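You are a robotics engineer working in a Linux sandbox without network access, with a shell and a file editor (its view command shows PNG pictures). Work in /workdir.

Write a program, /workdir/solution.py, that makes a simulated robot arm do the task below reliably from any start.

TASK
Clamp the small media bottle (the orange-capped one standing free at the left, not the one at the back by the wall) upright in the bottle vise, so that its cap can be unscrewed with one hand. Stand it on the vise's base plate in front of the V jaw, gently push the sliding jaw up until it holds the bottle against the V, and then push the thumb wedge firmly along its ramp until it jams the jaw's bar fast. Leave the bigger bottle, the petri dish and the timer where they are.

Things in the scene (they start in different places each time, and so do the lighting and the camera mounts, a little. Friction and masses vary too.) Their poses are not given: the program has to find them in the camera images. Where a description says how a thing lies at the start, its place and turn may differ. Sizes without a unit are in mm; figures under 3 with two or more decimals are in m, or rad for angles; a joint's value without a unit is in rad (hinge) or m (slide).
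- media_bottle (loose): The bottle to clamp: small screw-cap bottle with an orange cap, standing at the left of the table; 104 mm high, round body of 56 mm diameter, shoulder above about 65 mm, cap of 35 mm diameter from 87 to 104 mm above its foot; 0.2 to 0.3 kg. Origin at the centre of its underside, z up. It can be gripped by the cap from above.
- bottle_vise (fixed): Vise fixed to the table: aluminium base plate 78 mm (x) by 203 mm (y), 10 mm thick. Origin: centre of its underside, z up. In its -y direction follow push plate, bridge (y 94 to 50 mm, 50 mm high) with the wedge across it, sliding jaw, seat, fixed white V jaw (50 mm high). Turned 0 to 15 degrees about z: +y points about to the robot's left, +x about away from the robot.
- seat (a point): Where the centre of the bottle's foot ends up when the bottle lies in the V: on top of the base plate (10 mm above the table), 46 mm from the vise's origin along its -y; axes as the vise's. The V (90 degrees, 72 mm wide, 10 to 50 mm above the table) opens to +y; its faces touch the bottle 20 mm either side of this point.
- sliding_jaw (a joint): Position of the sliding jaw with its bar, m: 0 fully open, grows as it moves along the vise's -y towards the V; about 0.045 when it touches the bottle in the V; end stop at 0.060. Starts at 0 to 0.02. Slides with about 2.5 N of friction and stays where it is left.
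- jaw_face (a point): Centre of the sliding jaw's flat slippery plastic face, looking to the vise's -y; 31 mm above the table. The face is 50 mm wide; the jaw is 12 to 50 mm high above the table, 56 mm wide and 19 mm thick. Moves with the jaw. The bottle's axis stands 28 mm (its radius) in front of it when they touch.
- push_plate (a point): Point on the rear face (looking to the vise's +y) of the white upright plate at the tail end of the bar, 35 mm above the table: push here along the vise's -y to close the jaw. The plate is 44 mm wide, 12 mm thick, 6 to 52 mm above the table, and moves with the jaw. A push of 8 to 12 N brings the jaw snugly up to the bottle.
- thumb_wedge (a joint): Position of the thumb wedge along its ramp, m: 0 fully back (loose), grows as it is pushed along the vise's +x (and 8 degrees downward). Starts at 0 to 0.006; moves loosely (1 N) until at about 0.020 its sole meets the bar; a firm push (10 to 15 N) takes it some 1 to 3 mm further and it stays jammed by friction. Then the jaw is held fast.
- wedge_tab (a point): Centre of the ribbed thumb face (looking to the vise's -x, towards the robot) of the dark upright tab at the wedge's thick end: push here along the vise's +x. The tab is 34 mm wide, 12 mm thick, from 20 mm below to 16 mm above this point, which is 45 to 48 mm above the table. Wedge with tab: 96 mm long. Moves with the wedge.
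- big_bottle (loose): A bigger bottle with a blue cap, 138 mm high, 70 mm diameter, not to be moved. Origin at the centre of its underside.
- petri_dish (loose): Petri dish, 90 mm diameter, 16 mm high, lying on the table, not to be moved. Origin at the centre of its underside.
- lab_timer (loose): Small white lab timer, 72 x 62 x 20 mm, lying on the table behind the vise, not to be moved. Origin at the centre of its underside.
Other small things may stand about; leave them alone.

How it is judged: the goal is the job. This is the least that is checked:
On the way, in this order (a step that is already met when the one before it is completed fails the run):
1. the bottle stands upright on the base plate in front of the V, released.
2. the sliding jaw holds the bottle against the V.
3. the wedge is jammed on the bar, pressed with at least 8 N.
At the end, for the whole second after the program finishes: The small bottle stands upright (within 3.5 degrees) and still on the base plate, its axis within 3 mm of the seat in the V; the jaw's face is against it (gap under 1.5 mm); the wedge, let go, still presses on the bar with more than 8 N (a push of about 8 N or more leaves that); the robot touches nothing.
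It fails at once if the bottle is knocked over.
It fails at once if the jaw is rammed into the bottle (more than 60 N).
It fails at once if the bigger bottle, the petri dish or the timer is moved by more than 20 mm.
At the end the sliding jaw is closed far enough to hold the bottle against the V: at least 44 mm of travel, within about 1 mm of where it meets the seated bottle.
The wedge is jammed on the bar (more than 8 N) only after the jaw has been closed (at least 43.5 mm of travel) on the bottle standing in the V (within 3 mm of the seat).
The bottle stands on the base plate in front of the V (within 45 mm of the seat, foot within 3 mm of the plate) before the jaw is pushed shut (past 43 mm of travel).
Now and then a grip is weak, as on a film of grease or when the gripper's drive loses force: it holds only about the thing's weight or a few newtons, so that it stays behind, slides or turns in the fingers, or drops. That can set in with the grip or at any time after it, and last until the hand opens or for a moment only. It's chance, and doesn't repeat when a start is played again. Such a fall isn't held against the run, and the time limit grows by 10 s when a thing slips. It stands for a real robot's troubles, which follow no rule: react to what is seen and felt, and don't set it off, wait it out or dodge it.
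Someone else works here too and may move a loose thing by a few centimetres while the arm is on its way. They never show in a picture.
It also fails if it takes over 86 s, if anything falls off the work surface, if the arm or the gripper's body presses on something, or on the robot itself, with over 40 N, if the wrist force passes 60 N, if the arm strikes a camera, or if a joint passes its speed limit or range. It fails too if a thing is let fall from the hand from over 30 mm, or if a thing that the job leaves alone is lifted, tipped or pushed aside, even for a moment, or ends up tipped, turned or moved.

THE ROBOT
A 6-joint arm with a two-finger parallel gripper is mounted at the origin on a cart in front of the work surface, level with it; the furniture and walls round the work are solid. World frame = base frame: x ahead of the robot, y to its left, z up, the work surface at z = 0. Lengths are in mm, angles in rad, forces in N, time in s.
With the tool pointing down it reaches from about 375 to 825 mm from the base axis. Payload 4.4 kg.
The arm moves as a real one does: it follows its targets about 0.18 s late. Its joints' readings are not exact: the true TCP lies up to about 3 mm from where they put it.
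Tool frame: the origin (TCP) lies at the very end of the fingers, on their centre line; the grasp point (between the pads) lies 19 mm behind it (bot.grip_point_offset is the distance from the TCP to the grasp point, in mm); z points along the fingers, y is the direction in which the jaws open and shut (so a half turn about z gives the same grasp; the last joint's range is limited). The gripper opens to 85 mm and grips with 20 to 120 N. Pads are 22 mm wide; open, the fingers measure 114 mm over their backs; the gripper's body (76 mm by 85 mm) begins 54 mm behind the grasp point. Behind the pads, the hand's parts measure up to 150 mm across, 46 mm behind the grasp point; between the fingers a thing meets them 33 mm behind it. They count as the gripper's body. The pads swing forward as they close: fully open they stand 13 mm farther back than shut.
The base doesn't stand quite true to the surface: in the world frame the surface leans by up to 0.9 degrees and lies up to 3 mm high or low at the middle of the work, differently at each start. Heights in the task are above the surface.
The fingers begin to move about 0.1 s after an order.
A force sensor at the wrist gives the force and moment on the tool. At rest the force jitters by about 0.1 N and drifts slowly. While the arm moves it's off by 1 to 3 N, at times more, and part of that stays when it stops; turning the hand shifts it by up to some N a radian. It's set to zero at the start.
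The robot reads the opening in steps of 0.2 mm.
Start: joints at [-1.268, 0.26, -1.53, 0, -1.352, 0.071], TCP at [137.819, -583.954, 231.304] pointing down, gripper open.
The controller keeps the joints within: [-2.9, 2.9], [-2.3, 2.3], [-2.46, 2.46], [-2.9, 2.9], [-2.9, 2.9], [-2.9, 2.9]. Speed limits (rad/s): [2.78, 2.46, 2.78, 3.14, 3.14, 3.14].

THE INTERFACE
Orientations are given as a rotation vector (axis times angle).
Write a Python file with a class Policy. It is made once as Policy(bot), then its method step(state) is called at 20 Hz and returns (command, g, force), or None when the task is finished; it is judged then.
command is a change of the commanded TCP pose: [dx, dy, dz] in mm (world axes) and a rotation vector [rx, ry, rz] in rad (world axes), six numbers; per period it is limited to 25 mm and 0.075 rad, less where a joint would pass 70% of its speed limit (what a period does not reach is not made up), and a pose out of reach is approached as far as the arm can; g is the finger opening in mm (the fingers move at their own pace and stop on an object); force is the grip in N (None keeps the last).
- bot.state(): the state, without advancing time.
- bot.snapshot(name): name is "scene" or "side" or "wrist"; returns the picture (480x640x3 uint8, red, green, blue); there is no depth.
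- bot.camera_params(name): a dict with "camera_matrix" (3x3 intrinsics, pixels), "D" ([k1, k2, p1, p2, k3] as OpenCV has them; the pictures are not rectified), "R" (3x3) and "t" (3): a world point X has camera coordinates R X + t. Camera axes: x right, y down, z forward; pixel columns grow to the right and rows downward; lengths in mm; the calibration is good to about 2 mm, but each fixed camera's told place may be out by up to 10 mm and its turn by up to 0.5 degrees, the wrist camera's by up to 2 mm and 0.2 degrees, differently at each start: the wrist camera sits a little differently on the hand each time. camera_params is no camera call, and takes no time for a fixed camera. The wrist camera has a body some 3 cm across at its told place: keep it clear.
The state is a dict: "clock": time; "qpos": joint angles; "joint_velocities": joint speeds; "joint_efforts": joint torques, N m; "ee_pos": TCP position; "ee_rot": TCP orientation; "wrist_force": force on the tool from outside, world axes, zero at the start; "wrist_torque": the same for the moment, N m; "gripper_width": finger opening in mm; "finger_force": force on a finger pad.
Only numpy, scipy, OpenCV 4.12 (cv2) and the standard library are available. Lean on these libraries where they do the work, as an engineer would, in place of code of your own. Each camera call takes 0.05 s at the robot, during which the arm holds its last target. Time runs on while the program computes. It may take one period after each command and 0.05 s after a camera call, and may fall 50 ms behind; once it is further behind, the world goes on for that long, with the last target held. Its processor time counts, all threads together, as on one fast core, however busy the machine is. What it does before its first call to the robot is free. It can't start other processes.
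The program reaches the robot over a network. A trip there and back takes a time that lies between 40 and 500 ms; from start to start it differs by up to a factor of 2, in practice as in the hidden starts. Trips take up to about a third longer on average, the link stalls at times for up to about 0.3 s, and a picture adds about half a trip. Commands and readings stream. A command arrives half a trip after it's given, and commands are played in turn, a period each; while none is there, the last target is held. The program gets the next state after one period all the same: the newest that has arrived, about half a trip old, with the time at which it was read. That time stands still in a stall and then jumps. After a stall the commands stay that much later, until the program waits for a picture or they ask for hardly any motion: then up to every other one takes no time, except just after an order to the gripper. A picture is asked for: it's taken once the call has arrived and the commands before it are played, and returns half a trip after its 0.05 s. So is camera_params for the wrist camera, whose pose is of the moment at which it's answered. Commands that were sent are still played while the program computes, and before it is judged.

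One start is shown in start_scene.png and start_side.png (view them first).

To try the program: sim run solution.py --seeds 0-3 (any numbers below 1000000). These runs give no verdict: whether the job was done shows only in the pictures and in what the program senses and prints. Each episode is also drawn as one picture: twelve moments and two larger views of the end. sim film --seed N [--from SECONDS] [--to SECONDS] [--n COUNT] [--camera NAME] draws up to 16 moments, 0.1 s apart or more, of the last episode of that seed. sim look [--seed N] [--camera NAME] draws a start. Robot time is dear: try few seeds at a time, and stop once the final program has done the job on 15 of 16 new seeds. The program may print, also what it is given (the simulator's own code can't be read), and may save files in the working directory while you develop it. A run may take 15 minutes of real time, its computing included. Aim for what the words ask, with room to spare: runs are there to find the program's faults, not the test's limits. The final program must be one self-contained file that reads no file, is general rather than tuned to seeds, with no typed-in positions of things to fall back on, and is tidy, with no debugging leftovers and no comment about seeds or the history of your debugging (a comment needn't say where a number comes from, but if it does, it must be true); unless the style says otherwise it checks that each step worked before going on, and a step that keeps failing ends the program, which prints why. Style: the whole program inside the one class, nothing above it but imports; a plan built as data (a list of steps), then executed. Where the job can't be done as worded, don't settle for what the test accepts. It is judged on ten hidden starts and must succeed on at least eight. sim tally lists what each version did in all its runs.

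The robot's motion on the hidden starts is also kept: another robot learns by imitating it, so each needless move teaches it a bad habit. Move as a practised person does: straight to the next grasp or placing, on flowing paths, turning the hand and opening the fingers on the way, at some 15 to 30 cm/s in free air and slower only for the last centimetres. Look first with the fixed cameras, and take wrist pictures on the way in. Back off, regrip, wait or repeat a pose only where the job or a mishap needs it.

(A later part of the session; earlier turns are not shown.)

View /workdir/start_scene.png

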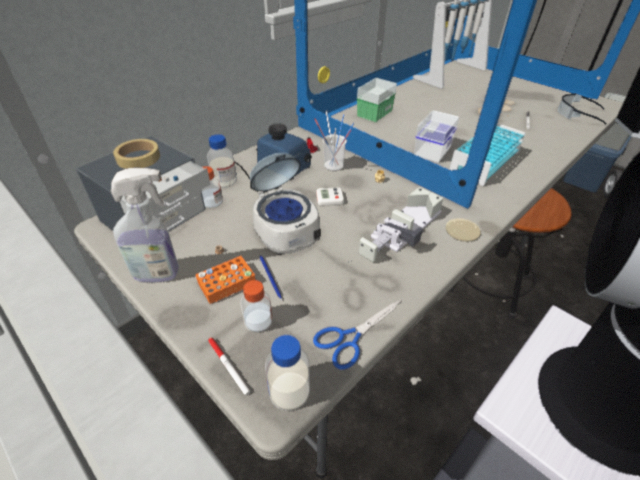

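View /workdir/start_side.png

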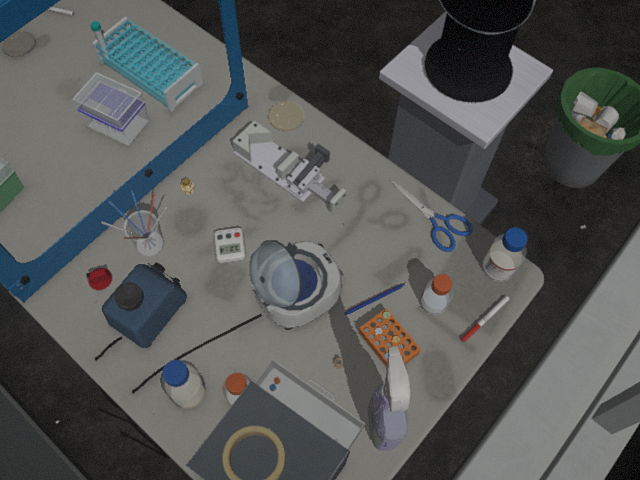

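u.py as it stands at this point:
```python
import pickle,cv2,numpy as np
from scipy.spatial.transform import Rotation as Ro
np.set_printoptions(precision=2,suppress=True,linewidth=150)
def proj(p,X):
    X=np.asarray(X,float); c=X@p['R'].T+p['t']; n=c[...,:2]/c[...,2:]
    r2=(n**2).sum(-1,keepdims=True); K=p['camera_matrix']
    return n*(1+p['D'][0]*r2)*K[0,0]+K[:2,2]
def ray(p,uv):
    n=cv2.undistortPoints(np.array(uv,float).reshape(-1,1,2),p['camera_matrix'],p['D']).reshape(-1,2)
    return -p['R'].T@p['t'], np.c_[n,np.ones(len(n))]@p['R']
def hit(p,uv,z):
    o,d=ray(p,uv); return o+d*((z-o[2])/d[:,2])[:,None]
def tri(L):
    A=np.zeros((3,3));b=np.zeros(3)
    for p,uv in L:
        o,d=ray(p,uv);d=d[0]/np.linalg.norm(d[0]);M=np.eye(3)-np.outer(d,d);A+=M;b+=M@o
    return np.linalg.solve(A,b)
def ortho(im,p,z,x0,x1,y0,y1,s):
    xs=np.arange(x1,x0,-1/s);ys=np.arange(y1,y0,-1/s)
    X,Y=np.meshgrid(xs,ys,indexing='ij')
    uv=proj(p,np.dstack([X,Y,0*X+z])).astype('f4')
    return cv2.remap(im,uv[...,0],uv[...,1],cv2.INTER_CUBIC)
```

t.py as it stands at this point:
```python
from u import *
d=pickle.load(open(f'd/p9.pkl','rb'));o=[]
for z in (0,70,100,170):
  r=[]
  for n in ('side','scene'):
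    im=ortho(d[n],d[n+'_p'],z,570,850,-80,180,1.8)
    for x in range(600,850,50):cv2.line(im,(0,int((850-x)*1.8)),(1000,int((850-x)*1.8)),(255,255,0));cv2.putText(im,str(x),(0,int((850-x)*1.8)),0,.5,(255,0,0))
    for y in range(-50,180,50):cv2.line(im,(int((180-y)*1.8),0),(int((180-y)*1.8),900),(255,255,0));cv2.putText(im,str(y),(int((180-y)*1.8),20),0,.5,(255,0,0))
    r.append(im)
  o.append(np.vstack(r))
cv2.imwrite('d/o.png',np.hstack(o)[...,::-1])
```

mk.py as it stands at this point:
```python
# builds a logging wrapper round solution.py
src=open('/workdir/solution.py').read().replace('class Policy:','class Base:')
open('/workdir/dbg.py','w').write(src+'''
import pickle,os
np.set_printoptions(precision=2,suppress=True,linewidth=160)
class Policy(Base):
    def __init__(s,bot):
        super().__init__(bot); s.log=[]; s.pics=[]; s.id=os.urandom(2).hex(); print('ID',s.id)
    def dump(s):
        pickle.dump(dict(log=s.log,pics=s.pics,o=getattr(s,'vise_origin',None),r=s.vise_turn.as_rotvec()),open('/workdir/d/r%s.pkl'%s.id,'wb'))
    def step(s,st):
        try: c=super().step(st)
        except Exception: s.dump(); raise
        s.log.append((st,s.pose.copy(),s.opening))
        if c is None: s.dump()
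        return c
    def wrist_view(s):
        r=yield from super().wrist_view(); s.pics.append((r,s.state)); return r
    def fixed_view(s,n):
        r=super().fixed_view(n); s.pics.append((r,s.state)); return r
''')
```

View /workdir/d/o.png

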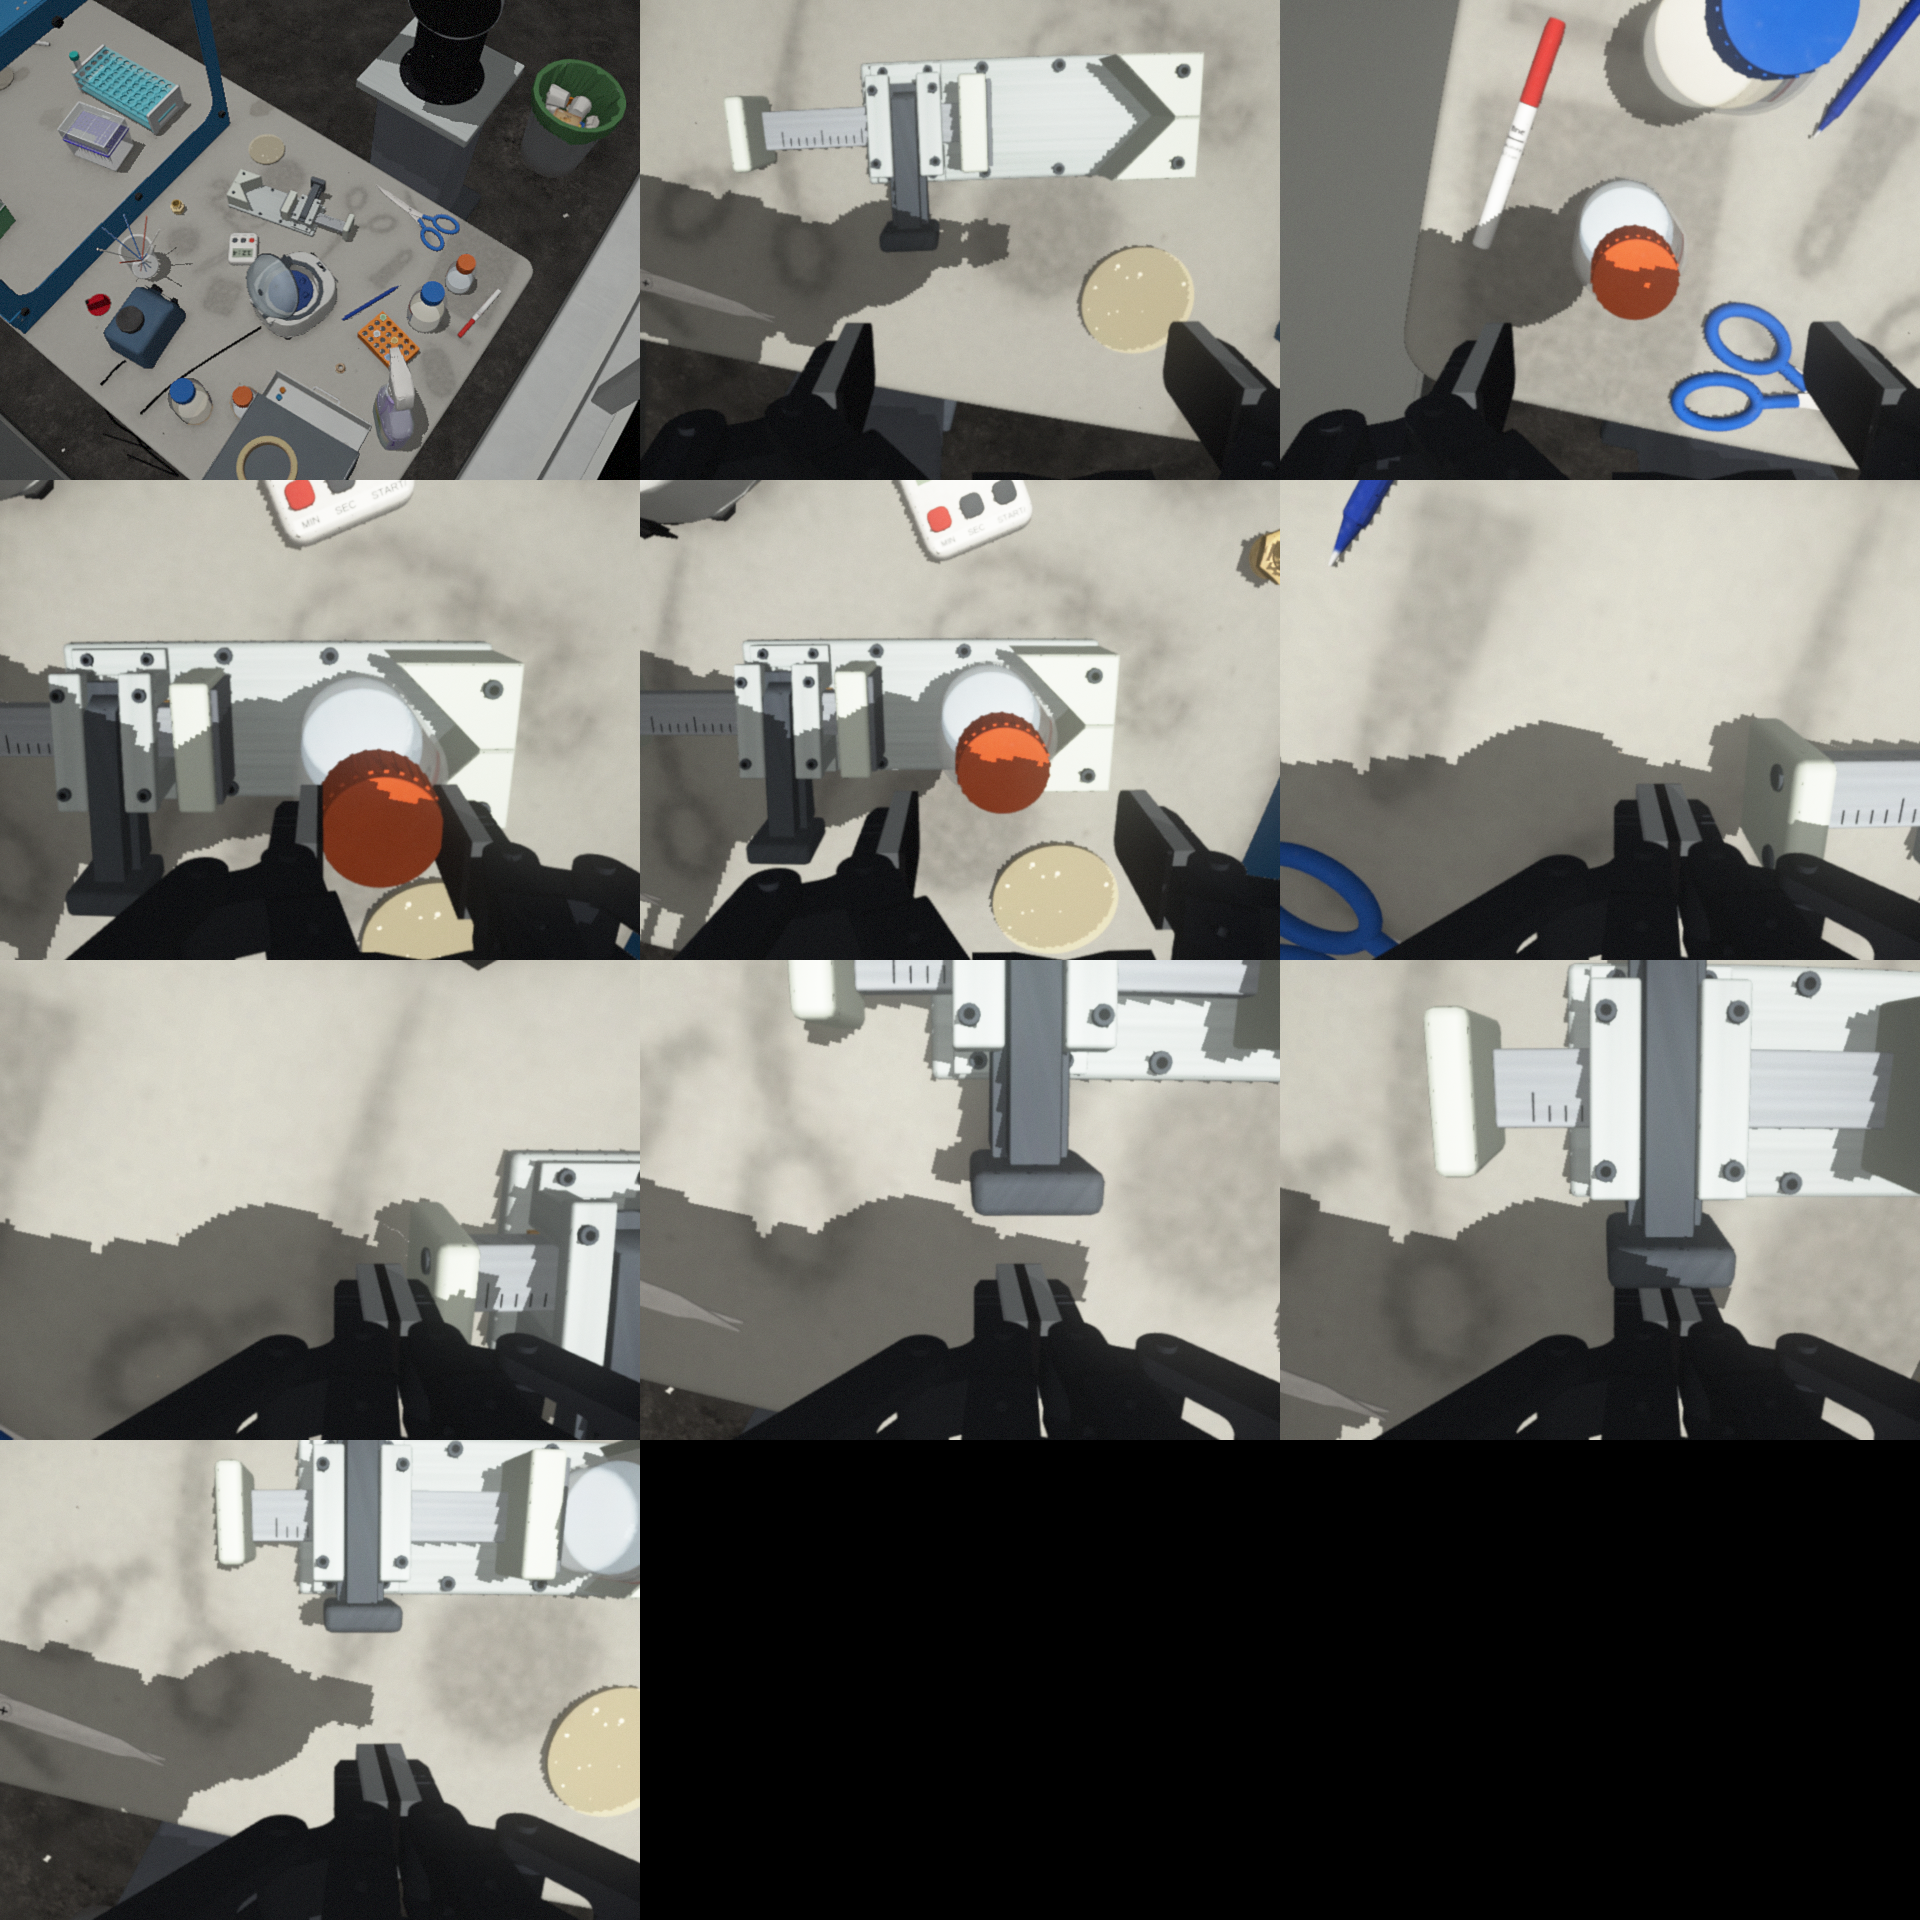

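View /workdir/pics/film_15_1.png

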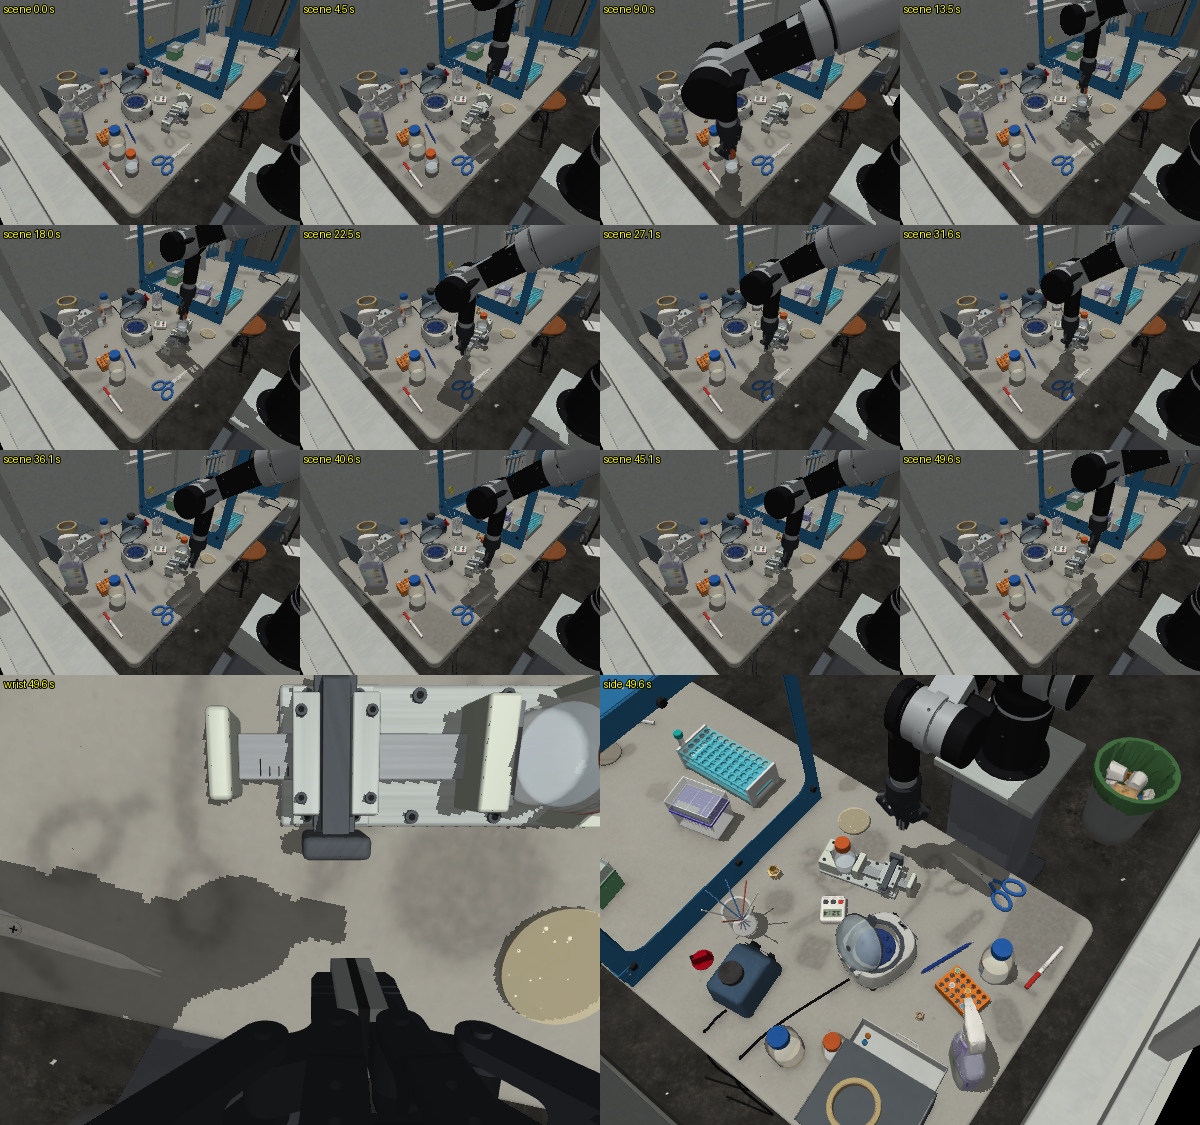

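```bash
cd /workdir; cp solution.py v1.py; cat > solution.py <<'E'
from collections import Counter, deque

import cv2
import numpy as np
from scipy.optimize import least_squares
from scipy.spatial.transform import Rotation


class Policy:
    """Stands the small media bottle in the vise, closes the jaw on it and jams the wedge.

    Units are mm, rad, N and s. The tool always points down, so a hand pose is
    (x, y, z, yaw); yaw is the heading of the tool's x axis, the wrist camera's side.
    Steps are generators that yield one robot command per period.
    """

    class StepFailed(Exception):
        """A step's check did not pass; the message says why."""

    MAX_TRIES = 4

    # Motion
    DT = 0.05
    FAST, CARRY, NEAR = 280.0, 230.0, 110.0
    ACCEL = 600.0
    TURN_ARM = 200.0  # path length that a radian of hand turn counts for
    REACH = (375.0, 825.0)
    SWING_RADIUS = 415.0  # the arm comes round tucked in, clear of the furniture on the bench
    ARM_LAG = 0.18
    BUMP_FORCE = 15.0

    # Bottles
    CAP_RADIUS, CAP_HEIGHT, CAP_TOP = 17.5, 17.0, 104.0
    BIG_CAP_RADIUS, BIG_CAP_TOP = 22.0, 138.0
    ORANGE = ((4, 90, 30), (22, 255, 255))  # HSV bounds
    BLUE = ((100, 120, 40), (118, 255, 255))

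    # Hand
    GRIP_FORCE = 25.0
    GRIP_DEPTH = 19.0  # fingertips below the top of the cap
    LOOK_HEIGHT = 48.0  # fingertips above the top of the cap for a wrist picture
    WIDE, AJAR, SHUT = 85.0, 62.0, 0.0
    FINGER_BACK, FINGER_SIDE = 13.2, 11.0  # from the TCP to where the shut fingers push
    CARRY_HEIGHT = 80.0  # of the bottle's foot

    # Vise, in its own frame; the screw heads are the wrist camera's landmarks
    SCREWS = np.array([(26.2, -88.4, 52), (-26.2, -88.4, 52),
                       (33, -24.6, 14), (-33, -24.6, 14), (33, 24, 14), (-33, 24, 14),
                       (21, 54.6, 44), (-21, 54.6, 49.7), (21, 89.3, 44), (-21, 89.3, 49.7)])
    PLATE_TOP, SEAT_Y = 10.0, -46.0
    STAND_OFF = 8.0  # the bottle is set down this far in front of the seat
    PUSH_PLATE_Y, JAW_TRAVEL = 179.0, 45.0  # rear face with the jaw fully open
    TAB_X, TAB_Y, WEDGE_TRAVEL = -73.0, 72.0, 20.0  # thumb face with the wedge fully back
    RAMP = np.radians(8)

    def __init__(self, bot):
        self.bot = bot
        # name, action, recovery after a failure, step to go on with after the recovery
        self.plan = [
            ("survey the table", self.survey, None, "survey the table"),
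            ("reach for the bottle", self.reach, self.find_bottle_again, "grip the cap"),
            ("grip the cap", self.grip, self.find_bottle_again, "grip the cap"),
            ("carry the bottle", self.carry, self.find_bottle_again, "grip the cap"),
            ("line up with the vise", self.line_up, self.rise_a_little, "line up with the vise"),
            ("stand the bottle", self.stand, self.find_bottle_again, "grip the cap"),
            ("close the jaw", self.close_jaw, self.back_off, "close the jaw"),
            ("jam the wedge", self.jam_wedge, self.back_off, "jam the wedge"),
            ("withdraw", self.withdraw, None, "withdraw"),
        ]
        self.opening = self.WIDE
        self.forces = deque(maxlen=8)
        self.trips = []
        self.big_bottle = None
        self.commands = self.execute()

    def step(self, state):
        self.state = state
        self.forces.append(state["wrist_force"])
        return next(self.commands, None)

    def execute(self):
        names = [step[0] for step in self.plan]
        failures = Counter()
        index, recovery = 0, None
        while index < len(self.plan):
            name, action, next_recovery, resume = self.plan[index]
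            try:
                if recovery:
                    yield from recovery()
                yield from action()
                index, recovery = index + 1, None
            except self.StepFailed as why:
                failures[name] += 1
                print(f"{self.state['clock']:.1f} s: could not {name}: {why}")
                if failures[name] >= self.MAX_TRIES:
                    print(f"Giving up: '{name}' failed {failures[name]} times.")
                    return
                index, recovery = names.index(resume), next_recovery
        print("The bottle is clamped.")

    def require(self, condition, why):
        if not condition:
            raise self.StepFailed(why)

    # ------------------------------------------------------------------ steps

    def survey(self):
        """Finds the vise and both bottles roughly, with the fixed cameras."""
        x_axis = Rotation.from_rotvec(self.state["ee_rot"]).apply([1, 0, 0])
        self.pose = np.r_[self.state["ee_pos"], np.arctan2(x_axis[1], x_axis[0])]
        self.mount = self.read_camera_mount()
        view = self.fixed_view("side")
        self.find_vise(*view)
        self.note_big_bottle(*view)
        caps = self.find_caps(*view) or self.find_caps(*self.fixed_view("scene"))
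        self.require(caps, "no orange cap within reach")
        self.cap = min(caps, key=np.linalg.norm)
        self.trace('coarse', self.vise_origin, self.vise_yaw, self.cap, self.big_bottle)
        yield from ()

    def reach(self):
        """Swings round the base to just above the bottle."""
        goal = self.above_cap(self.LOOK_HEIGHT)
        first, last = (np.arctan2(pose[1], pose[0]) for pose in (self.pose, goal))
        legs = []
        for share in (1 / 3, 2 / 3):
            heading = first + share * (last - first)
            height, yaw = self.pose[2:] + (share ** 2, share) * (goal - self.pose)[2:]
            legs.append((np.r_[self.SWING_RADIUS * np.cos(heading), self.SWING_RADIUS * np.sin(heading), height, yaw],
                         self.FAST, 130))
        yield from self.move(legs + [(goal, self.FAST, 0)])

    def grip(self):
        """Measures the cap from close by, since it may have been moved, and takes hold of it."""
        yield from self.look_at_cap()
        if np.linalg.norm(self.cap[:2] - self.pose[:2]) > 45:
            yield from self.move([(self.above_cap(self.LOOK_HEIGHT), self.CARRY, 0)])
            yield from self.look_at_cap()
        self.opening = self.AJAR
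        yield from self.move([(self.above_cap(22), self.CARRY, 18), (self.above_cap(-self.GRIP_DEPTH), self.NEAR, 0)],
                             self.check_bump)
        yield from self.hold(0.1)
        self.opening = self.SHUT
        yield from self.hold(0.45)
        self.note_big_bottle(*self.fixed_view("side"))
        yield from self.wait_for(self.holding, 1.0, "the fingers did not close on the cap")

    def carry(self):
        """Lifts the bottle and takes it over the vise, passing the big bottle at a distance."""
        goal = self.at_vise(0, self.SEAT_Y + self.STAND_OFF, self.CARRY_HEIGHT + self.CAP_TOP - self.GRIP_DEPTH)
        lifted = np.r_[self.pose[:2], max(goal[2], self.pose[2] + 30), self.pose[3]]
        on_vise = np.linalg.norm((goal - lifted)[:2]) < 260
        legs = [(lifted, self.CARRY, 15 if on_vise else 60)]
        if self.big_bottle is not None:
            way = goal - lifted
            share = (self.big_bottle - lifted[:2]) @ way[:2] / max(way[:2] @ way[:2], 1.0)
            passing = lifted + share * way
            aside = passing[:2] - self.big_bottle
            if 0 < share < 1 and np.linalg.norm(aside) < 95:
                passing[:2] = self.big_bottle + 105 * aside / np.linalg.norm(aside)
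                legs.append((passing, self.CARRY, 40))
        yield from self.move(legs + [(goal, self.CARRY, 0)], self.check_grip)

    def line_up(self):
        """Measures the vise and the cap in the fingers in one picture, so that the camera's errors cancel."""
        image, camera = yield from self.wrist_view()
        self.fit_vise(image, camera)
        tcp = self.state["ee_pos"]
        cap = self.fit_cap(image, camera, tcp + (0, 0, self.GRIP_DEPTH))
        self.held = None
        if cap is not None and self.holding():
            # The fingers centre the cap, so any offset seen across them is the camera's.
            across = Rotation.from_rotvec(self.state["ee_rot"]).apply([0, 1, 0])
            error = across * ((cap - tcp) @ across)
            self.held = cap - error - tcp
            self.vise_origin -= error
            self.camera_error = error
            self.trace('held', self.held, error)

    def stand(self):
        """Lowers the bottle in front of the V until the plate takes its weight, and lets go."""
        self.require(self.held is not None, "the cap is no longer in the fingers")
        spot = np.array([0, self.SEAT_Y + self.STAND_OFF, self.PLATE_TOP + self.CAP_TOP])
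        down = self.at_vise(*spot) - np.r_[self.held, 0]
        rest = self.force()
        try:
            yield from self.move([(down + (0, 0, 58, 0), self.NEAR, 10), (down + (0, 0, 22, 0), self.NEAR, 0),
                                  (down + (0, 0, 5, 0), 60, 0)], self.check_grip, self.check_bump, end_speed=25)
            yield from self.press(np.array([0, 0, -1.0]), rest, free=4, limit=14, force=4.0, stiffness=1.0,
                                  check=self.check_grip)
        except self.StepFailed as why:
            print(f"{self.state['clock']:.1f} s: while lowering the bottle: {why}")
            if self.holding():
                yield from self.move([(down + (0, 0, self.CARRY_HEIGHT - self.PLATE_TOP, 0), self.NEAR, 0)])
                yield from self.line_up()
                raise
            self.opening = self.AJAR
            yield from self.move([(down + (0, 0, self.LOOK_HEIGHT, 0), self.NEAR, 0)])
        self.opening = self.AJAR
        yield from self.hold(0.2)
        image, camera = yield from self.wrist_view()
        cap = self.fit_cap(image, camera, self.at_vise(*spot)[:3])
        self.require(cap is not None, "the cap is not in sight")
        x, y, z = self.in_vise(cap - self.camera_error) - spot
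        self.trace('stood', x, y, z, self.state['gripper_width'])
        self.require(abs(x) < 6 and abs(y) < 14 and abs(z) < 6, "it does not stand in front of the V")
        self.bottle_offset = abs(x)
        yield from self.wait_for(lambda: self.state["gripper_width"] > 45, 1.0, "the fingers did not open")

    def close_jaw(self):
        """Pushes the tail plate with the back of the shut fingers until the bottle lies in the V."""
        x, z = -5.0, 30.0
        start = self.PUSH_PLATE_Y + self.FINGER_BACK + 8
        closed = self.PUSH_PLATE_Y + self.FINGER_BACK - self.JAW_TRAVEL
        legs = [(self.at_vise(x, start + 6, z), 170, 8), (self.at_vise(x, start, z), 60, 0)]
        y = self.in_vise(self.pose)[1]
        if y < 0:
            legs = [(self.at_vise(0, y, 142), self.CARRY, 22), (self.at_vise(x, start + 8, 95), self.FAST, 40)] + legs
        for pose in self.trajectory(legs, end_speed=35):
            if self.in_vise(pose)[1] > 40:
                self.opening = self.SHUT
            yield self.command(pose)
        yield from self.press(self.vise_turn.apply([0, -1, 0]), self.force(), limit=start - closed + 5,
                              free=start - closed - 1.2 - self.bottle_offset, force=9.0, stiffness=7.0)
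        short = self.in_vise(self.state["ee_pos"])[1] - closed
        self.trace('jaw', short)
        self.require(abs(short) < 2.5, f"the jaw stopped {short:.1f} mm short of the seated bottle")

    def jam_wedge(self):
        """Goes round to the wedge's tab and pushes it down its ramp with the side of the fingers."""
        z = 44.0
        start = self.TAB_X - self.FINGER_SIDE - 8
        tight = self.TAB_X - self.FINGER_SIDE + self.WEDGE_TRAVEL
        legs = [(self.at_vise(start - 8, self.TAB_Y, z), 170, 10), (self.at_vise(start, self.TAB_Y, z), 60, 0)]
        x, y, _ = self.in_vise(self.pose)
        if y > self.TAB_Y + 40:
            legs = [(self.at_vise(x - 6, y + 14, z - 10), self.NEAR, 10),
                    (self.at_vise(start - 10, y + 10, z), 200, 50)] + legs
        yield from self.move(legs, end_speed=35)
        yield from self.press(self.vise_turn.apply([np.cos(self.RAMP), 0, -np.sin(self.RAMP)]), self.force(),
                              free=tight - start - 0.5, limit=tight - start + 10, force=12.5, stiffness=3.5)
        beyond = self.in_vise(self.state["ee_pos"])[0] - tight
        self.trace('wedge', beyond)
        self.require(beyond > -3, f"the wedge stuck {-beyond:.1f} mm before the bar")

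    def withdraw(self):
        x, y, z = self.in_vise(self.pose)
        yield from self.move([(self.at_vise(x - 16, y, z + 4), self.NEAR, 10),
                              (self.at_vise(x - 22, y, z + 60), self.CARRY, 0)])

    # ------------------------------------------------------------- recoveries

    def find_bottle_again(self):
        """Opens, rises clear and looks where the bottle has got to."""
        self.opening = self.WIDE
        if self.holding():
            yield from self.hold(0.4)
        last_known = self.state["ee_pos"][:2]
        height = max(self.pose[2], self.CAP_TOP + 90)
        yield from self.move([(np.r_[self.pose[:2], height, self.pose[3]], self.CARRY, 0)])
        caps = self.find_caps(*self.fixed_view("side")) or self.find_caps(*self.fixed_view("scene"))
        self.cap = min(caps or [np.r_[last_known, self.CAP_TOP]], key=lambda cap: np.linalg.norm(cap[:2] - last_known))
        yield from self.move([(self.above_cap(self.LOOK_HEIGHT + (12 if caps else 42)), self.CARRY, 0)])

    def rise_a_little(self):
        yield from self.move([(self.pose + (-10, 10, 15, 0), self.NEAR, 0)])

    def back_off(self):
        yield from self.move([(self.pose - np.r_[12 * self.push_direction, 0], self.NEAR, 0)])

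    # ----------------------------------------------------------------- checks

    def holding(self):
        return 31 < self.state["gripper_width"] < 37

    def check_grip(self):
        self.require(self.holding(), "the cap slipped out of the fingers")

    def check_bump(self):
        self.require(np.linalg.norm(self.force(3) - self.rest_force) < self.BUMP_FORCE, "the hand met something")

    def force(self, samples=8):
        return np.median(list(self.forces)[-samples:], axis=0)

    # ----------------------------------------------------------------- motion

    def at_vise(self, x, y, z):
        """Hand pose at a point of the vise's frame, with the fingers opening along the vise."""
        return np.r_[self.vise_origin + self.vise_turn.apply([x, y, z]), self.vise_yaw]

    def in_vise(self, point):
        return self.vise_turn.inv().apply(point[:3] - self.vise_origin)

    def above_cap(self, height):
        """Hand pose over the cap, turned from the vise's heading only as far as the big bottle demands."""
        def room(yaw):
            if self.big_bottle is None:
                return np.inf
            x, y, _ = Rotation.from_euler("z", -yaw).apply(np.r_[self.big_bottle - self.cap[:2], 0])
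            return np.hypot(x, max(abs(y) - 55, 0))

        yaws = self.vise_yaw + np.radians([0, 20, -20, 40, -40, 60, -60, 80])
        return np.r_[self.cap[:2], self.cap[2] + height, max(yaws, key=lambda yaw: min(room(yaw), 65))]

    def command(self, pose):
        change, self.pose = pose - self.pose, pose
        return np.r_[change[:3], 0.0, 0.0, change[3]], self.opening, self.GRIP_FORCE

    def hold(self, seconds):
        for _ in range(round(seconds / self.DT)):
            yield self.command(self.pose)

    def wait_for(self, condition, seconds, why):
        waiting = self.hold(seconds)
        while not condition():
            command = next(waiting, None)
            self.require(command, why)
            yield command

    def move(self, legs, *checks, end_speed=0.0):
        for pose in self.trajectory(legs, end_speed):
            for check in checks:
                check()
            yield self.command(pose)

    def trajectory(self, legs, end_speed):
        """One pose per period along legs of (pose, speed, corner rounding), within the acceleration limit."""
        scale = np.array([1, 1, 1, self.TURN_ARM])
        corners = [self.pose * scale] + [pose * scale for pose, _, _ in legs]
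        points, limits = [corners[0]], [0.0]
        for i, (_, speed, rounding) in enumerate(legs, 1):
            corner = corners[i]
            back, onward = points[-1] - corner, corners[min(i + 1, len(legs))] - corner
            behind, ahead = np.linalg.norm(back), np.linalg.norm(onward)
            enter = corner + back * min(1, rounding / max(behind, 1e-6))
            leave = corner + onward * min(0.6, rounding / max(ahead, 1e-6))
            line = np.linspace(points[-1], enter, 2 + int(behind))[1:]
            u = np.linspace(0, 1, 2 + 2 * rounding)[1:, None]
            bend = (1 - u) ** 2 * enter + 2 * u * (1 - u) * corner + u ** 2 * leave
            points += [*line, *bend]
            limits += [speed] * (len(line) + len(bend))
        distinct = np.r_[True, np.linalg.norm(np.diff(points, axis=0), axis=1) > 1e-6]
        points, limits = np.array(points)[distinct], np.array(limits)[distinct]
        if len(points) < 3:
            return [corners[-1] / scale]
        steps = np.diff(points, axis=0)
        lengths = np.linalg.norm(steps, axis=1)
        curvature = np.linalg.norm(np.diff(steps / lengths[:, None], axis=0), axis=1) / lengths[1:]
        limits[1:-1] = np.minimum(limits[1:-1], np.sqrt(self.ACCEL / (curvature + 1e-9)))
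        limits[-1] = end_speed
        ramp = 2 * self.ACCEL * np.r_[0, np.cumsum(lengths)]
        speeding_up = np.minimum.accumulate(limits ** 2 - ramp) + ramp
        slowing_down = np.minimum.accumulate((limits ** 2 + ramp)[::-1])[::-1] - ramp
        speeds = np.sqrt(np.minimum(speeding_up, slowing_down).clip(0))
        times = np.r_[0, np.cumsum(2 * lengths / (speeds[1:] + speeds[:-1]))]
        ticks = np.linspace(0, times[-1], int(np.ceil(times[-1] / self.DT)) + 1)[1:]
        return np.column_stack([np.interp(ticks, times, axis) for axis in points.T]) / scale

    def press(self, direction, rest, free, limit, force, stiffness, check=None):
        """Advances until the hand feels `force` more than `rest`.

        The first `free` mm are expected to be easy going. After that the pace is such that the travel
        still under way, over the link and through the arm's lag, adds little force at `stiffness` N/mm.
        """
        self.push_direction = direction
        lag = np.median(self.trips) + self.ARM_LAG
        travelled, firm = 0.0, 0
        for _ in range(round(12 / self.DT)):
            if check:
                check()
            felt = (rest - self.force(3)) @ direction
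            if felt >= force:
                return
            speed = (force + 2 - felt) / (stiffness * (lag + 0.15))
            if felt < 0.8 * force:
                speed = max(speed, min(35.0, 4 * (free - travelled)))
            travelled += speed * self.DT
            self.require(travelled < limit, "nothing resisted where it should have")
            yield self.command(self.pose + np.r_[direction * speed * self.DT, 0])
        raise self.StepFailed("the force did not build up")

    # ---------------------------------------------------------------- cameras

    def read_camera_mount(self):
        """The wrist camera's parameters in the tool frame; the arm must be at rest."""
        camera = self.bot.camera_params("wrist")
        hand = Rotation.from_rotvec(self.state["ee_rot"]).as_matrix()
        return dict(camera, R=camera["R"] @ hand, t=camera["t"] + camera["R"] @ self.state["ee_pos"])

    def snapshot(self, name):
        """Takes a picture, and times the link by it: a picture takes a trip and a half plus one period."""
        asked = self.bot.state()["clock"]
        image = self.bot.snapshot(name)
        self.state = self.bot.state()
        self.trips.append(max(self.state["clock"] - asked - self.DT, 0) / 1.5)
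        return image

    def fixed_view(self, name):
        return self.snapshot(name), self.bot.camera_params(name)

    def wrist_view(self):
        """A wrist picture taken with the arm settled, and the camera's parameters for it."""
        for _ in range(3):
            yield from self.hold(0.25)
            image = self.snapshot("wrist")
            if np.abs(self.state["joint_velocities"]).max() < 0.05:
                break
        self.rest_force = self.state["wrist_force"]
        self.forces.extend([self.rest_force] * self.forces.maxlen)
        turn = self.mount["R"] @ Rotation.from_rotvec(self.state["ee_rot"]).as_matrix().T
        return image, dict(self.mount, R=turn, t=self.mount["t"] - turn @ self.state["ee_pos"])

    @staticmethod
    def project(camera, points):
        pixels, _ = cv2.projectPoints(np.asarray(points, float).reshape(-1, 3), cv2.Rodrigues(camera["R"])[0],
                                      camera["t"], camera["camera_matrix"], camera["D"])
        return pixels.reshape(-1, 2)

    @staticmethod
    def back_project(camera, pixels, height):
        """The (x, y) at which the pixels' rays cross a level plane."""
        flat = cv2.undistortPoints(np.asarray(pixels, float).reshape(-1, 1, 2), camera["camera_matrix"], camera["D"])
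        rays = np.c_[flat.reshape(-1, 2), np.ones(len(flat))] @ camera["R"]
        eye = -camera["R"].T @ camera["t"]
        return eye[:2] + rays[:, :2] * ((height - eye[2]) / rays[:, 2:])

    @staticmethod
    def log_grey(image):
        """Brightness on a log scale, on which contrasts are the same in light and shade."""
        return np.log(cv2.cvtColor(image, cv2.COLOR_RGB2GRAY).astype(np.float32) + 10)

    # ------------------------------------------------------- finding the vise

    def find_vise(self, image, camera):
        """Rough pose: matches a drawing of the vise's light and dark tops to a plan view of the table."""
        def box(x0, x1, y0, y1):
            return [(x0, y0), (x1, y0), (x1, y1), (x0, y1)]

        cell, corner = 2.0, np.array([-115.0, -115.0])
        xs, ys = np.arange(self.REACH[0] - 100, self.REACH[1] + 100, cell), np.arange(-600, 600, cell)
        coarse = self.project(camera, np.stack(np.meshgrid(xs[2::5], ys[2::5], [48.0]), -1))
        lookup = cv2.resize(coarse.reshape(len(ys) // 5, len(xs) // 5, 2).astype(np.float32), (len(xs), len(ys)))
        plan = cv2.remap(self.log_grey(image), lookup, None, cv2.INTER_LINEAR, borderMode=cv2.BORDER_REPLICATE)
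        parts = [([(-36, -50), (0, -86), (36, -50), (36, -101), (-36, -101)], 0.4),  # V jaw
                 (box(-28, 28, 18, 36), 0.3), (box(-22, 22, 155, 171), 0.2),  # sliding jaw, push plate
                 (box(-28, 28, 50, 94), 0.4),  # bridge
                 (box(-70, 22, 64, 80), -1.0), (box(-76, -58, 55, 89), -1.0)]  # wedge, tab
        matches = []
        for yaw in np.radians(np.arange(0, 16, 3)):
            turn = Rotation.from_euler("z", yaw).as_matrix()[:2, :2]
            drawing = np.zeros((150, 90), np.float32)
            for outline, shade in parts:
                cv2.fillPoly(drawing, [np.round((outline @ turn.T - corner) / cell).astype(np.int32)], shade)
            scores = cv2.matchTemplate(plan, cv2.GaussianBlur(drawing, (0, 0), 1), cv2.TM_CCOEFF_NORMED)
            _, score, _, (i, j) = cv2.minMaxLoc(scores)
            matches.append((score, xs[i] - corner[0], ys[j] - corner[1], yaw))
        score, x, y, yaw = max(matches)
        self.trace('score', score)
        self.require(score > 0.25, "the vise is not in sight")
        self.set_vise(np.array([x, y, 0, 0, 0, yaw]))

    def fit_vise(self, image, camera):
        """Exact pose: fits the pattern of screw heads to the dark spots in a wrist picture."""
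        spots = self.dark_spots(image)
        self.require(len(spots) >= 5, "no screw heads in sight")
        seen = np.array([self.back_project(camera, spots, z) for z in self.SCREWS[:, 2]])
        guesses = []
        for yaw in self.vise_yaw + np.radians(np.arange(-10, 11)):
            votes = seen - Rotation.from_euler("z", yaw).apply(self.SCREWS)[:, None, :2]
            votes = votes[np.linalg.norm(votes - self.vise_origin[:2], axis=2) < 40]
            if len(votes):
                support = np.exp(-((votes[:, None] - votes) ** 2).sum(2) / 12).sum(1)
                guesses.append((support.max(), *votes[support.argmax()], yaw))
        self.require(guesses, "no screw heads where the vise should be")
        _, x, y, yaw = max(guesses)

        def screws(pose):
            return self.project(camera, Rotation.from_euler("xyz", pose[3:]).apply(self.SCREWS) + pose[:3])

        def misfit(pose):
            near_level = np.r_[pose[2] / 5, pose[3:5] / 0.008]
            return np.r_[(screws(pose)[found] - matched).ravel() / 0.6, near_level]

        pose = np.array([x, y, 0, 0, 0, yaw])
        for tolerance in (9, 4, 2.5):
            gaps = np.linalg.norm(screws(pose)[:, None] - spots, axis=2)
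            found = gaps.min(1) < tolerance
            self.require(found.sum() >= 5, "too few of the vise's screws are in sight")
            matched = spots[gaps.argmin(1)][found]
            pose = least_squares(misfit, pose, loss="soft_l1", x_scale=[1, 1, 1, 0.01, 0.01, 0.01], xtol=1e-5).x
        self.trace('screws', found.astype(int), np.std(screws(pose)[found] - matched), pose[:3], np.degrees(pose[3:]))
        self.set_vise(pose)

    def set_vise(self, pose):
        self.vise_origin, self.vise_turn, self.vise_yaw = pose[:3], Rotation.from_euler("xyz", pose[3:]), pose[5]

    def dark_spots(self, image):
        """Sub-pixel centres of small dark blobs."""
        def vertex(before, peak, after):
            return 0.5 * (before - after) / np.minimum(before - 2 * peak + after, -1e-6)

        grey = self.log_grey(image)
        dark = cv2.GaussianBlur(grey, (0, 0), 4.5) - cv2.GaussianBlur(grey, (0, 0), 2.0)
        peaks = (dark == cv2.dilate(dark, np.ones((9, 9)))) & (dark > 0.15)
        rows, cols = np.argwhere(peaks[1:-1, 1:-1]).T + 1
        return np.c_[cols + vertex(dark[rows, cols - 1], dark[rows, cols], dark[rows, cols + 1]),
                     rows + vertex(dark[rows - 1, cols], dark[rows, cols], dark[rows + 1, cols])]

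    # ---------------------------------------------------- finding the bottles

    @staticmethod
    def outlines(image, colour):
        """Outlines of the patches of a colour, drawn where it has faded to half against the background."""
        hsv = cv2.cvtColor(cv2.GaussianBlur(image, (3, 3), 0), cv2.COLOR_RGB2HSV)
        chroma = hsv[..., 1].astype(np.float32) * hsv[..., 2]
        strong = chroma > 0.5 * cv2.dilate(chroma, np.ones((5, 5)))
        mask = cv2.inRange(hsv, *colour)
        inner = cv2.erode(mask, np.ones((5, 5))) > 0
        contours, _ = cv2.findContours(mask * (strong | inner), cv2.RETR_EXTERNAL, cv2.CHAIN_APPROX_NONE)
        return [contour.reshape(-1, 2) for contour in contours if len(contour) > 25]

    def find_caps(self, image, camera, colour=ORANGE, top=CAP_TOP, radius=CAP_RADIUS):
        """Rough centres of the tops of the caps within reach, in a fixed camera's picture."""
        caps = []
        for outline in self.outlines(image, colour):
            points = self.back_project(camera, outline, top - self.CAP_HEIGHT / 2).astype(np.float32)
            centre, size = cv2.minEnclosingCircle(points)
            filled = cv2.contourArea(cv2.convexHull(points)) / (np.pi * size ** 2)
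            if 0.7 * radius < size < 1.5 * radius and filled > 0.6 and np.hypot(*centre) < self.REACH[1]:
                caps.append(np.r_[centre, top])
        return caps

    def note_big_bottle(self, image, camera):
        caps = self.find_caps(image, camera, self.BLUE, self.BIG_CAP_TOP, self.BIG_CAP_RADIUS)
        caps = [cap for cap in caps if self.big_bottle is None or np.linalg.norm(cap[:2] - self.big_bottle) < 70]
        if caps:
            self.big_bottle = min(caps, key=np.linalg.norm)[:2]

    def look_at_cap(self):
        image, camera = yield from self.wrist_view()
        cap = self.fit_cap(image, camera, self.cap)
        self.require(cap is not None, "no upright orange cap under the hand")
        self.trace('cap', cap, cap - self.cap)
        self.require(cap[2] > self.CAP_TOP - 15, "the bottle is not upright")
        self.cap = cap

    def fit_cap(self, image, camera, guess):
        """Centre of the cap's top, by fitting an upright cylinder to its outline in a wrist picture; or None."""
        def misfit(top):
            rim = level + slope * (guess[2] - top[2]) - top[:2]
            depth = np.clip(-(rim * slope).sum(1) / (slope ** 2).sum(1), 1, self.CAP_HEIGHT)
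            return np.linalg.norm(rim + slope * depth[:, None], axis=1) - self.CAP_RADIUS

        best, best_share = None, 0.5
        for outline in self.outlines(image, self.ORANGE):
            if len(outline) < 120:
                continue
            level = self.back_project(camera, outline[::2], guess[2])
            slope = self.back_project(camera, outline[::2], guess[2] - 1) - level
            top = np.r_[(level + slope * self.CAP_HEIGHT / 2).mean(0), guess[2]]
            for loss in ("soft_l1", "cauchy"):
                top = least_squares(misfit, top, loss=loss, f_scale=0.3, max_nfev=25, xtol=1e-5).x
            share = np.mean(np.abs(misfit(top)) < 0.7)
            self.trace('  capfit', top, share)
            if share > best_share and abs(top[2] - guess[2]) < 60:
                best, best_share = top, share
        return best

    def trace(self, *a):
        print('%.1f' % self.state['clock'], *[round(float(x), 2) if isinstance(x, float) else x for x in a])
E
cat > t.py <<'E'
from u import *
from solution import Policy
P=Policy(None);P.state={'clock':0}
for i in range(12):
    d=pickle.load(open(f'd/p{i}.pkl','rb'))
    P.find_vise(d['side'],d['side_p']);print(P.vise_origin,[(P.find_caps(d[n],d[n+'_p']),P.find_caps(d[n],d[n+'_p'],P.BLUE,138,22)) for n in ('side','scene')])
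for k in (0,1):
    D,_=pickle.load(open(f'd/q{k}.pkl','rb'))
    P.fit_cap(D[5]['wrist'],D[5]['wrist_p'],np.array([0,0,104.]))
d=pickle.load(open('d/r7b69.pkl','rb'))
for i in (2,3,4):
    r,s=d['pics'][i];print(s['ee_pos']);P.fit_cap(*r,np.array([0,0,110.]))
    P.set_vise(np.r_[d['o'],d['r']])
    if i>2:P.fit_vise(*r)
E
python3 t.py
```

```text
0.0 score 0.54
[558. -89.   0.] [([array([478.5 , 326.04, 104.  ])], [array([586.3 , 310.09, 138.  ])]), ([array([478.6 , 331.19, 104.  ])], [array([584.14, 317.09, 138.  ])])]
0.0 score 0.55
[504. -77.   0.] [([array([381.82, 360.05, 104.  ])], [array([577.04, 314.28, 138.  ])]), ([array([386.71, 350.93, 104.  ])], [array([580.07, 303.54, 138.  ])])]
0.0 score 0.58
[ 582. -149.    0.] [([array([541.5 , 190.72, 104.  ])], [array([593.64, 304.11, 138.  ])]), ([array([514.73, 194.48, 104.  ])], [array([568.08, 305.77, 138.  ])])]
0.0 score 0.52
[ 582. -175.    0.] [([array([553.65, 305.14, 104.  ])], [array([427.75, 335.16, 138.  ])]), ([], [array([418.17, 340.3 , 138.  ])])]
0.0 score 0.48
[566. -83.   0.] [([array([444.42, 290.89, 104.  ])], [array([579.55, 297.34, 138.  ])]), ([array([452.38, 290.24, 104.  ])], [array([587.65, 299.69, 138.  ])])]
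0.0 score 0.49
[498. -57.   0.] [([array([465.7 , 329.73, 104.  ])], [array([559.27, 301.99, 138.  ])]), ([array([467.74, 332.28, 104.  ])], [array([564.27, 306.34, 138.  ])])]
0.0 score 0.42
[ 580. -173.    0.] [([array([561.47, 314.32, 104.  ])], [array([427.99, 333.38, 138.  ])]), ([], [array([432.32, 323.74, 138.  ])])]
0.0 score 0.45
[ 542. -121.    0.] [([array([506.61, 183.35, 104.  ])], [array([422.36, 331.06, 138.  ])]), ([array([501.41, 186.55, 104.  ])], [array([421.98, 331.92, 138.  ])])]
0.0 score 0.48
[ 562. -131.    0.] [([array([539.38, 316.82, 104.  ])], [array([436.5, 315.6, 138. ])]), ([], [array([453.41, 325.63, 138.  ])])]
0.0 score 0.42
[ 652. -171.    0.] [([array([582.41, 329.84, 104.  ])], [array([471.49, 336.36, 138.  ])]), ([], [array([460.26, 336.25, 138.  ])])]
0.0 score 0.51
[510. -29.   0.] [([array([567.89, 332.31, 104.  ])], [array([435.27, 339.22, 138.  ])]), ([], [array([444.51, 330.32, 138.  ])])]
0.0 score 0.59
[ 540. -145.    0.] [([array([488.65, 187.79, 104.  ])], [array([582.97, 307.49, 138.  ])]), ([array([468.31, 194.09, 104.  ])], [array([560.63, 313.9 , 138.  ])])]
0.0   capfit [474.37 326.74 107.37] 0.98
0.0   capfit [635.98 326.75  62.38] 0.19
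0.0   capfit [637.79 326.53  68.15] 0.2
0.0   capfit [389.06 354.23 113.36] 0.98
[478.06 324.53 152.15]
0.0   capfit [475.08 327.96 107.35] 0.99
[ 564.44 -124.18   98.71]
0.0   capfit [ 566.62 -122.4   120.23] 0.78
0.0 screws [1 1 1 0 1 1 1 1 1 1] 0.79 [555.11 -87.17   1.12] [ 0.03  1.   13.82]
[ 566.46 -124.46  146.53]
0.0   capfit [ 564.93 -122.79  115.11] 0.99
0.0   capfit [ 638.57 -105.23  306.44] 1.0
0.0 screws [1 1 1 0 1 1 1 1 1 1] 0.41 [552.11 -86.45  -0.4 ] [ 0.09  1.1  13.75]
```

```bash
cd /workdir; sed -i 's/CAP_RADIUS, CAP_HEIGHT, CAP_TOP = 17.5, 17.0, 104.0/CAP_RADIUS, CAP_HEIGHT, CAP_TOP = 17.65, 17.0, 104.0  # radius over the ribs/' solution.py
cat > mk.py <<'E'
# builds a logging wrapper round solution.py
src=open('/workdir/solution.py').read().replace('class Policy:','class Base:')
open('/workdir/dbg.py','w').write(src+'''
import pickle,os
np.set_printoptions(precision=2,suppress=True,linewidth=160)
class Policy(Base):
    def __init__(s,bot):
        super().__init__(bot); s.log=[]; s.pics=[]; s.id=os.urandom(2).hex(); print('ID',s.id)
    def dump(s):
        pickle.dump(dict(log=s.log,pics=s.pics,o=getattr(s,'vise_origin',None),r=s.vise_turn.as_rotvec()),open('/workdir/d/r%s.pkl'%s.id,'wb'))
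    def step(s,st):
        try: c=super().step(st)
        except Exception: s.dump(); raise
        s.log.append((st,s.pose.copy(),s.opening))
        if c is None or len(s.log)%100==0: s.dump()
        if c is None: print('trip',np.median(s.trips).round(2))
        return c
    def wrist_view(s):
        r=yield from super().wrist_view(); s.pics.append((r,s.state)); return r
    def fixed_view(s,n):
        r=super().fixed_view(n); s.pics.append((r,s.state)); return r
''')
E
python3 mk.py; sim run dbg.py --seeds 8-10
```

```text
seed 8: ran (24.14 s)
  peaks (forces smoothed over 0.04 s; joint_speed as a share of its limit): {'wrist_N': 51.73, 'joint_speed': 0.24}; upsets: ['media_bottle was moved 16 mm at 4.6 s']
  printed:
    ID f0af
    0.4 score 0.48
    0.4 coarse [ 562. -131.    0.] 0.16 [539.38 316.82 104.  ] [436.02 315.67]
    5.3   capfit [553.19 342.1  105.61] 0.96
    5.3   capfit [589.39 340.94 296.21] 1.0
    5.3 cap [553.19 342.1  105.61] [13.8  25.28  1.61]
    10.4 screws [1 0 1 0 1 0 1 1 1 1] 0.32 [ 564.96 -116.79   -0.87] [ 0.18  0.33 11.12]
    10.4   capfit [ 567.45 -167.54  182.33] 0.78
    10.4 held [ 0.33  0.04 17.52] [-0.07  0.41  0.  ]
    12.9   capfit [ 574.47 -155.16  116.95] 0.99
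    12.9   capfit [ 644.4  -140.28  251.63] 1.0
    12.9 stood 1.26 -1.1 3.96 62.0
    18.2 jaw 0.74
    21.9 wedge 2.89
    The bottle is clamped.
    trip 0.18
seed 9: ran (27.4 s)
  peaks (forces smoothed over 0.04 s; joint_speed as a share of its limit): {'wrist_N': 57.21, 'joint_speed': 0.24}; upsets: ['media_bottle was moved 22 mm at 4.4 s']
  printed:
    ID 1f7b
    0.3 score 0.42
    0.3 coarse [ 652. -171.    0.] 0.16 [582.41 329.84 104.  ] [470.78 338.77]
    5.2   capfit [560.55 310.99 105.86] 0.98
    5.2   capfit [631.8  360.84 298.56] 1.0
    5.2 cap [560.55 310.99 105.86] [-21.86 -18.85   1.86]
    7.4 s: could not carry the bottle: the cap slipped out of the fingers
    9.2   capfit [557.08 306.75 104.  ] 0.98
    9.2   capfit [646.46 343.48 321.26] 1.0
    9.2 cap [557.08 306.75 104.  ] [-3.65 -7.74 -0.  ]
    14.3 screws [1 1 1 0 1 0 1 1 1 1] 0.36 [ 641.43 -184.74    0.13] [-0.15  0.36 11.1 ]
    14.3   capfit [ 659.37 -208.73  186.06] 0.71
    14.3 held [ 2.09  0.31 21.84] [ 0.18 -1.1  -0.  ]
    16.7   capfit [ 650.42 -222.23  116.97] 0.99
    16.7 stood 0.88 -0.83 2.74 62.0
    21.8 jaw 1.35
    25.1 wedge 2.06
    The bottle is clamped.
    trip 0.14
seed 10: ran (23.12 s)
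  peaks (forces smoothed over 0.04 s; joint_speed as a share of its limit): {'wrist_N': 46.08, 'joint_speed': 0.24}
  printed:
    ID 0fb0
    0.4 score 0.51
    0.4 coarse [510. -29.   0.] 0.05 [567.73 333.03 104.  ] [435.27 339.22]
    5.2   capfit [569.9  322.04 109.4 ] 1.0
    5.2   capfit [655.11 351.68 313.11] 1.0
    5.2 cap [569.9  322.04 109.4 ] [  2.17 -10.99   5.4 ]
    9.7 screws [1 1 1 0 1 0 1 1 1 1] 0.31 [508.51 -40.43  -0.36] [0.1  0.63 1.93]
    9.7   capfit [513.87 -65.59 187.87] 0.84
    9.7 held [ 1.    0.06 19.35] [-0.05  0.99 -0.  ]
    11.9   capfit [512.39 -79.49 116.74] 0.97
    11.9 stood 1.27 -0.98 3.18 62.0
    17.2 jaw 0.73
    20.8 wedge 4.1
    The bottle is clamped.
    trip 0.16
seed 8 drawn, picture: /workdir/pics/film_18_8.png
seed 9 drawn, picture: /workdir/pics/film_18_9.png
seed 10 drawn, picture: /workdir/pics/film_18_10.png
3 run
```

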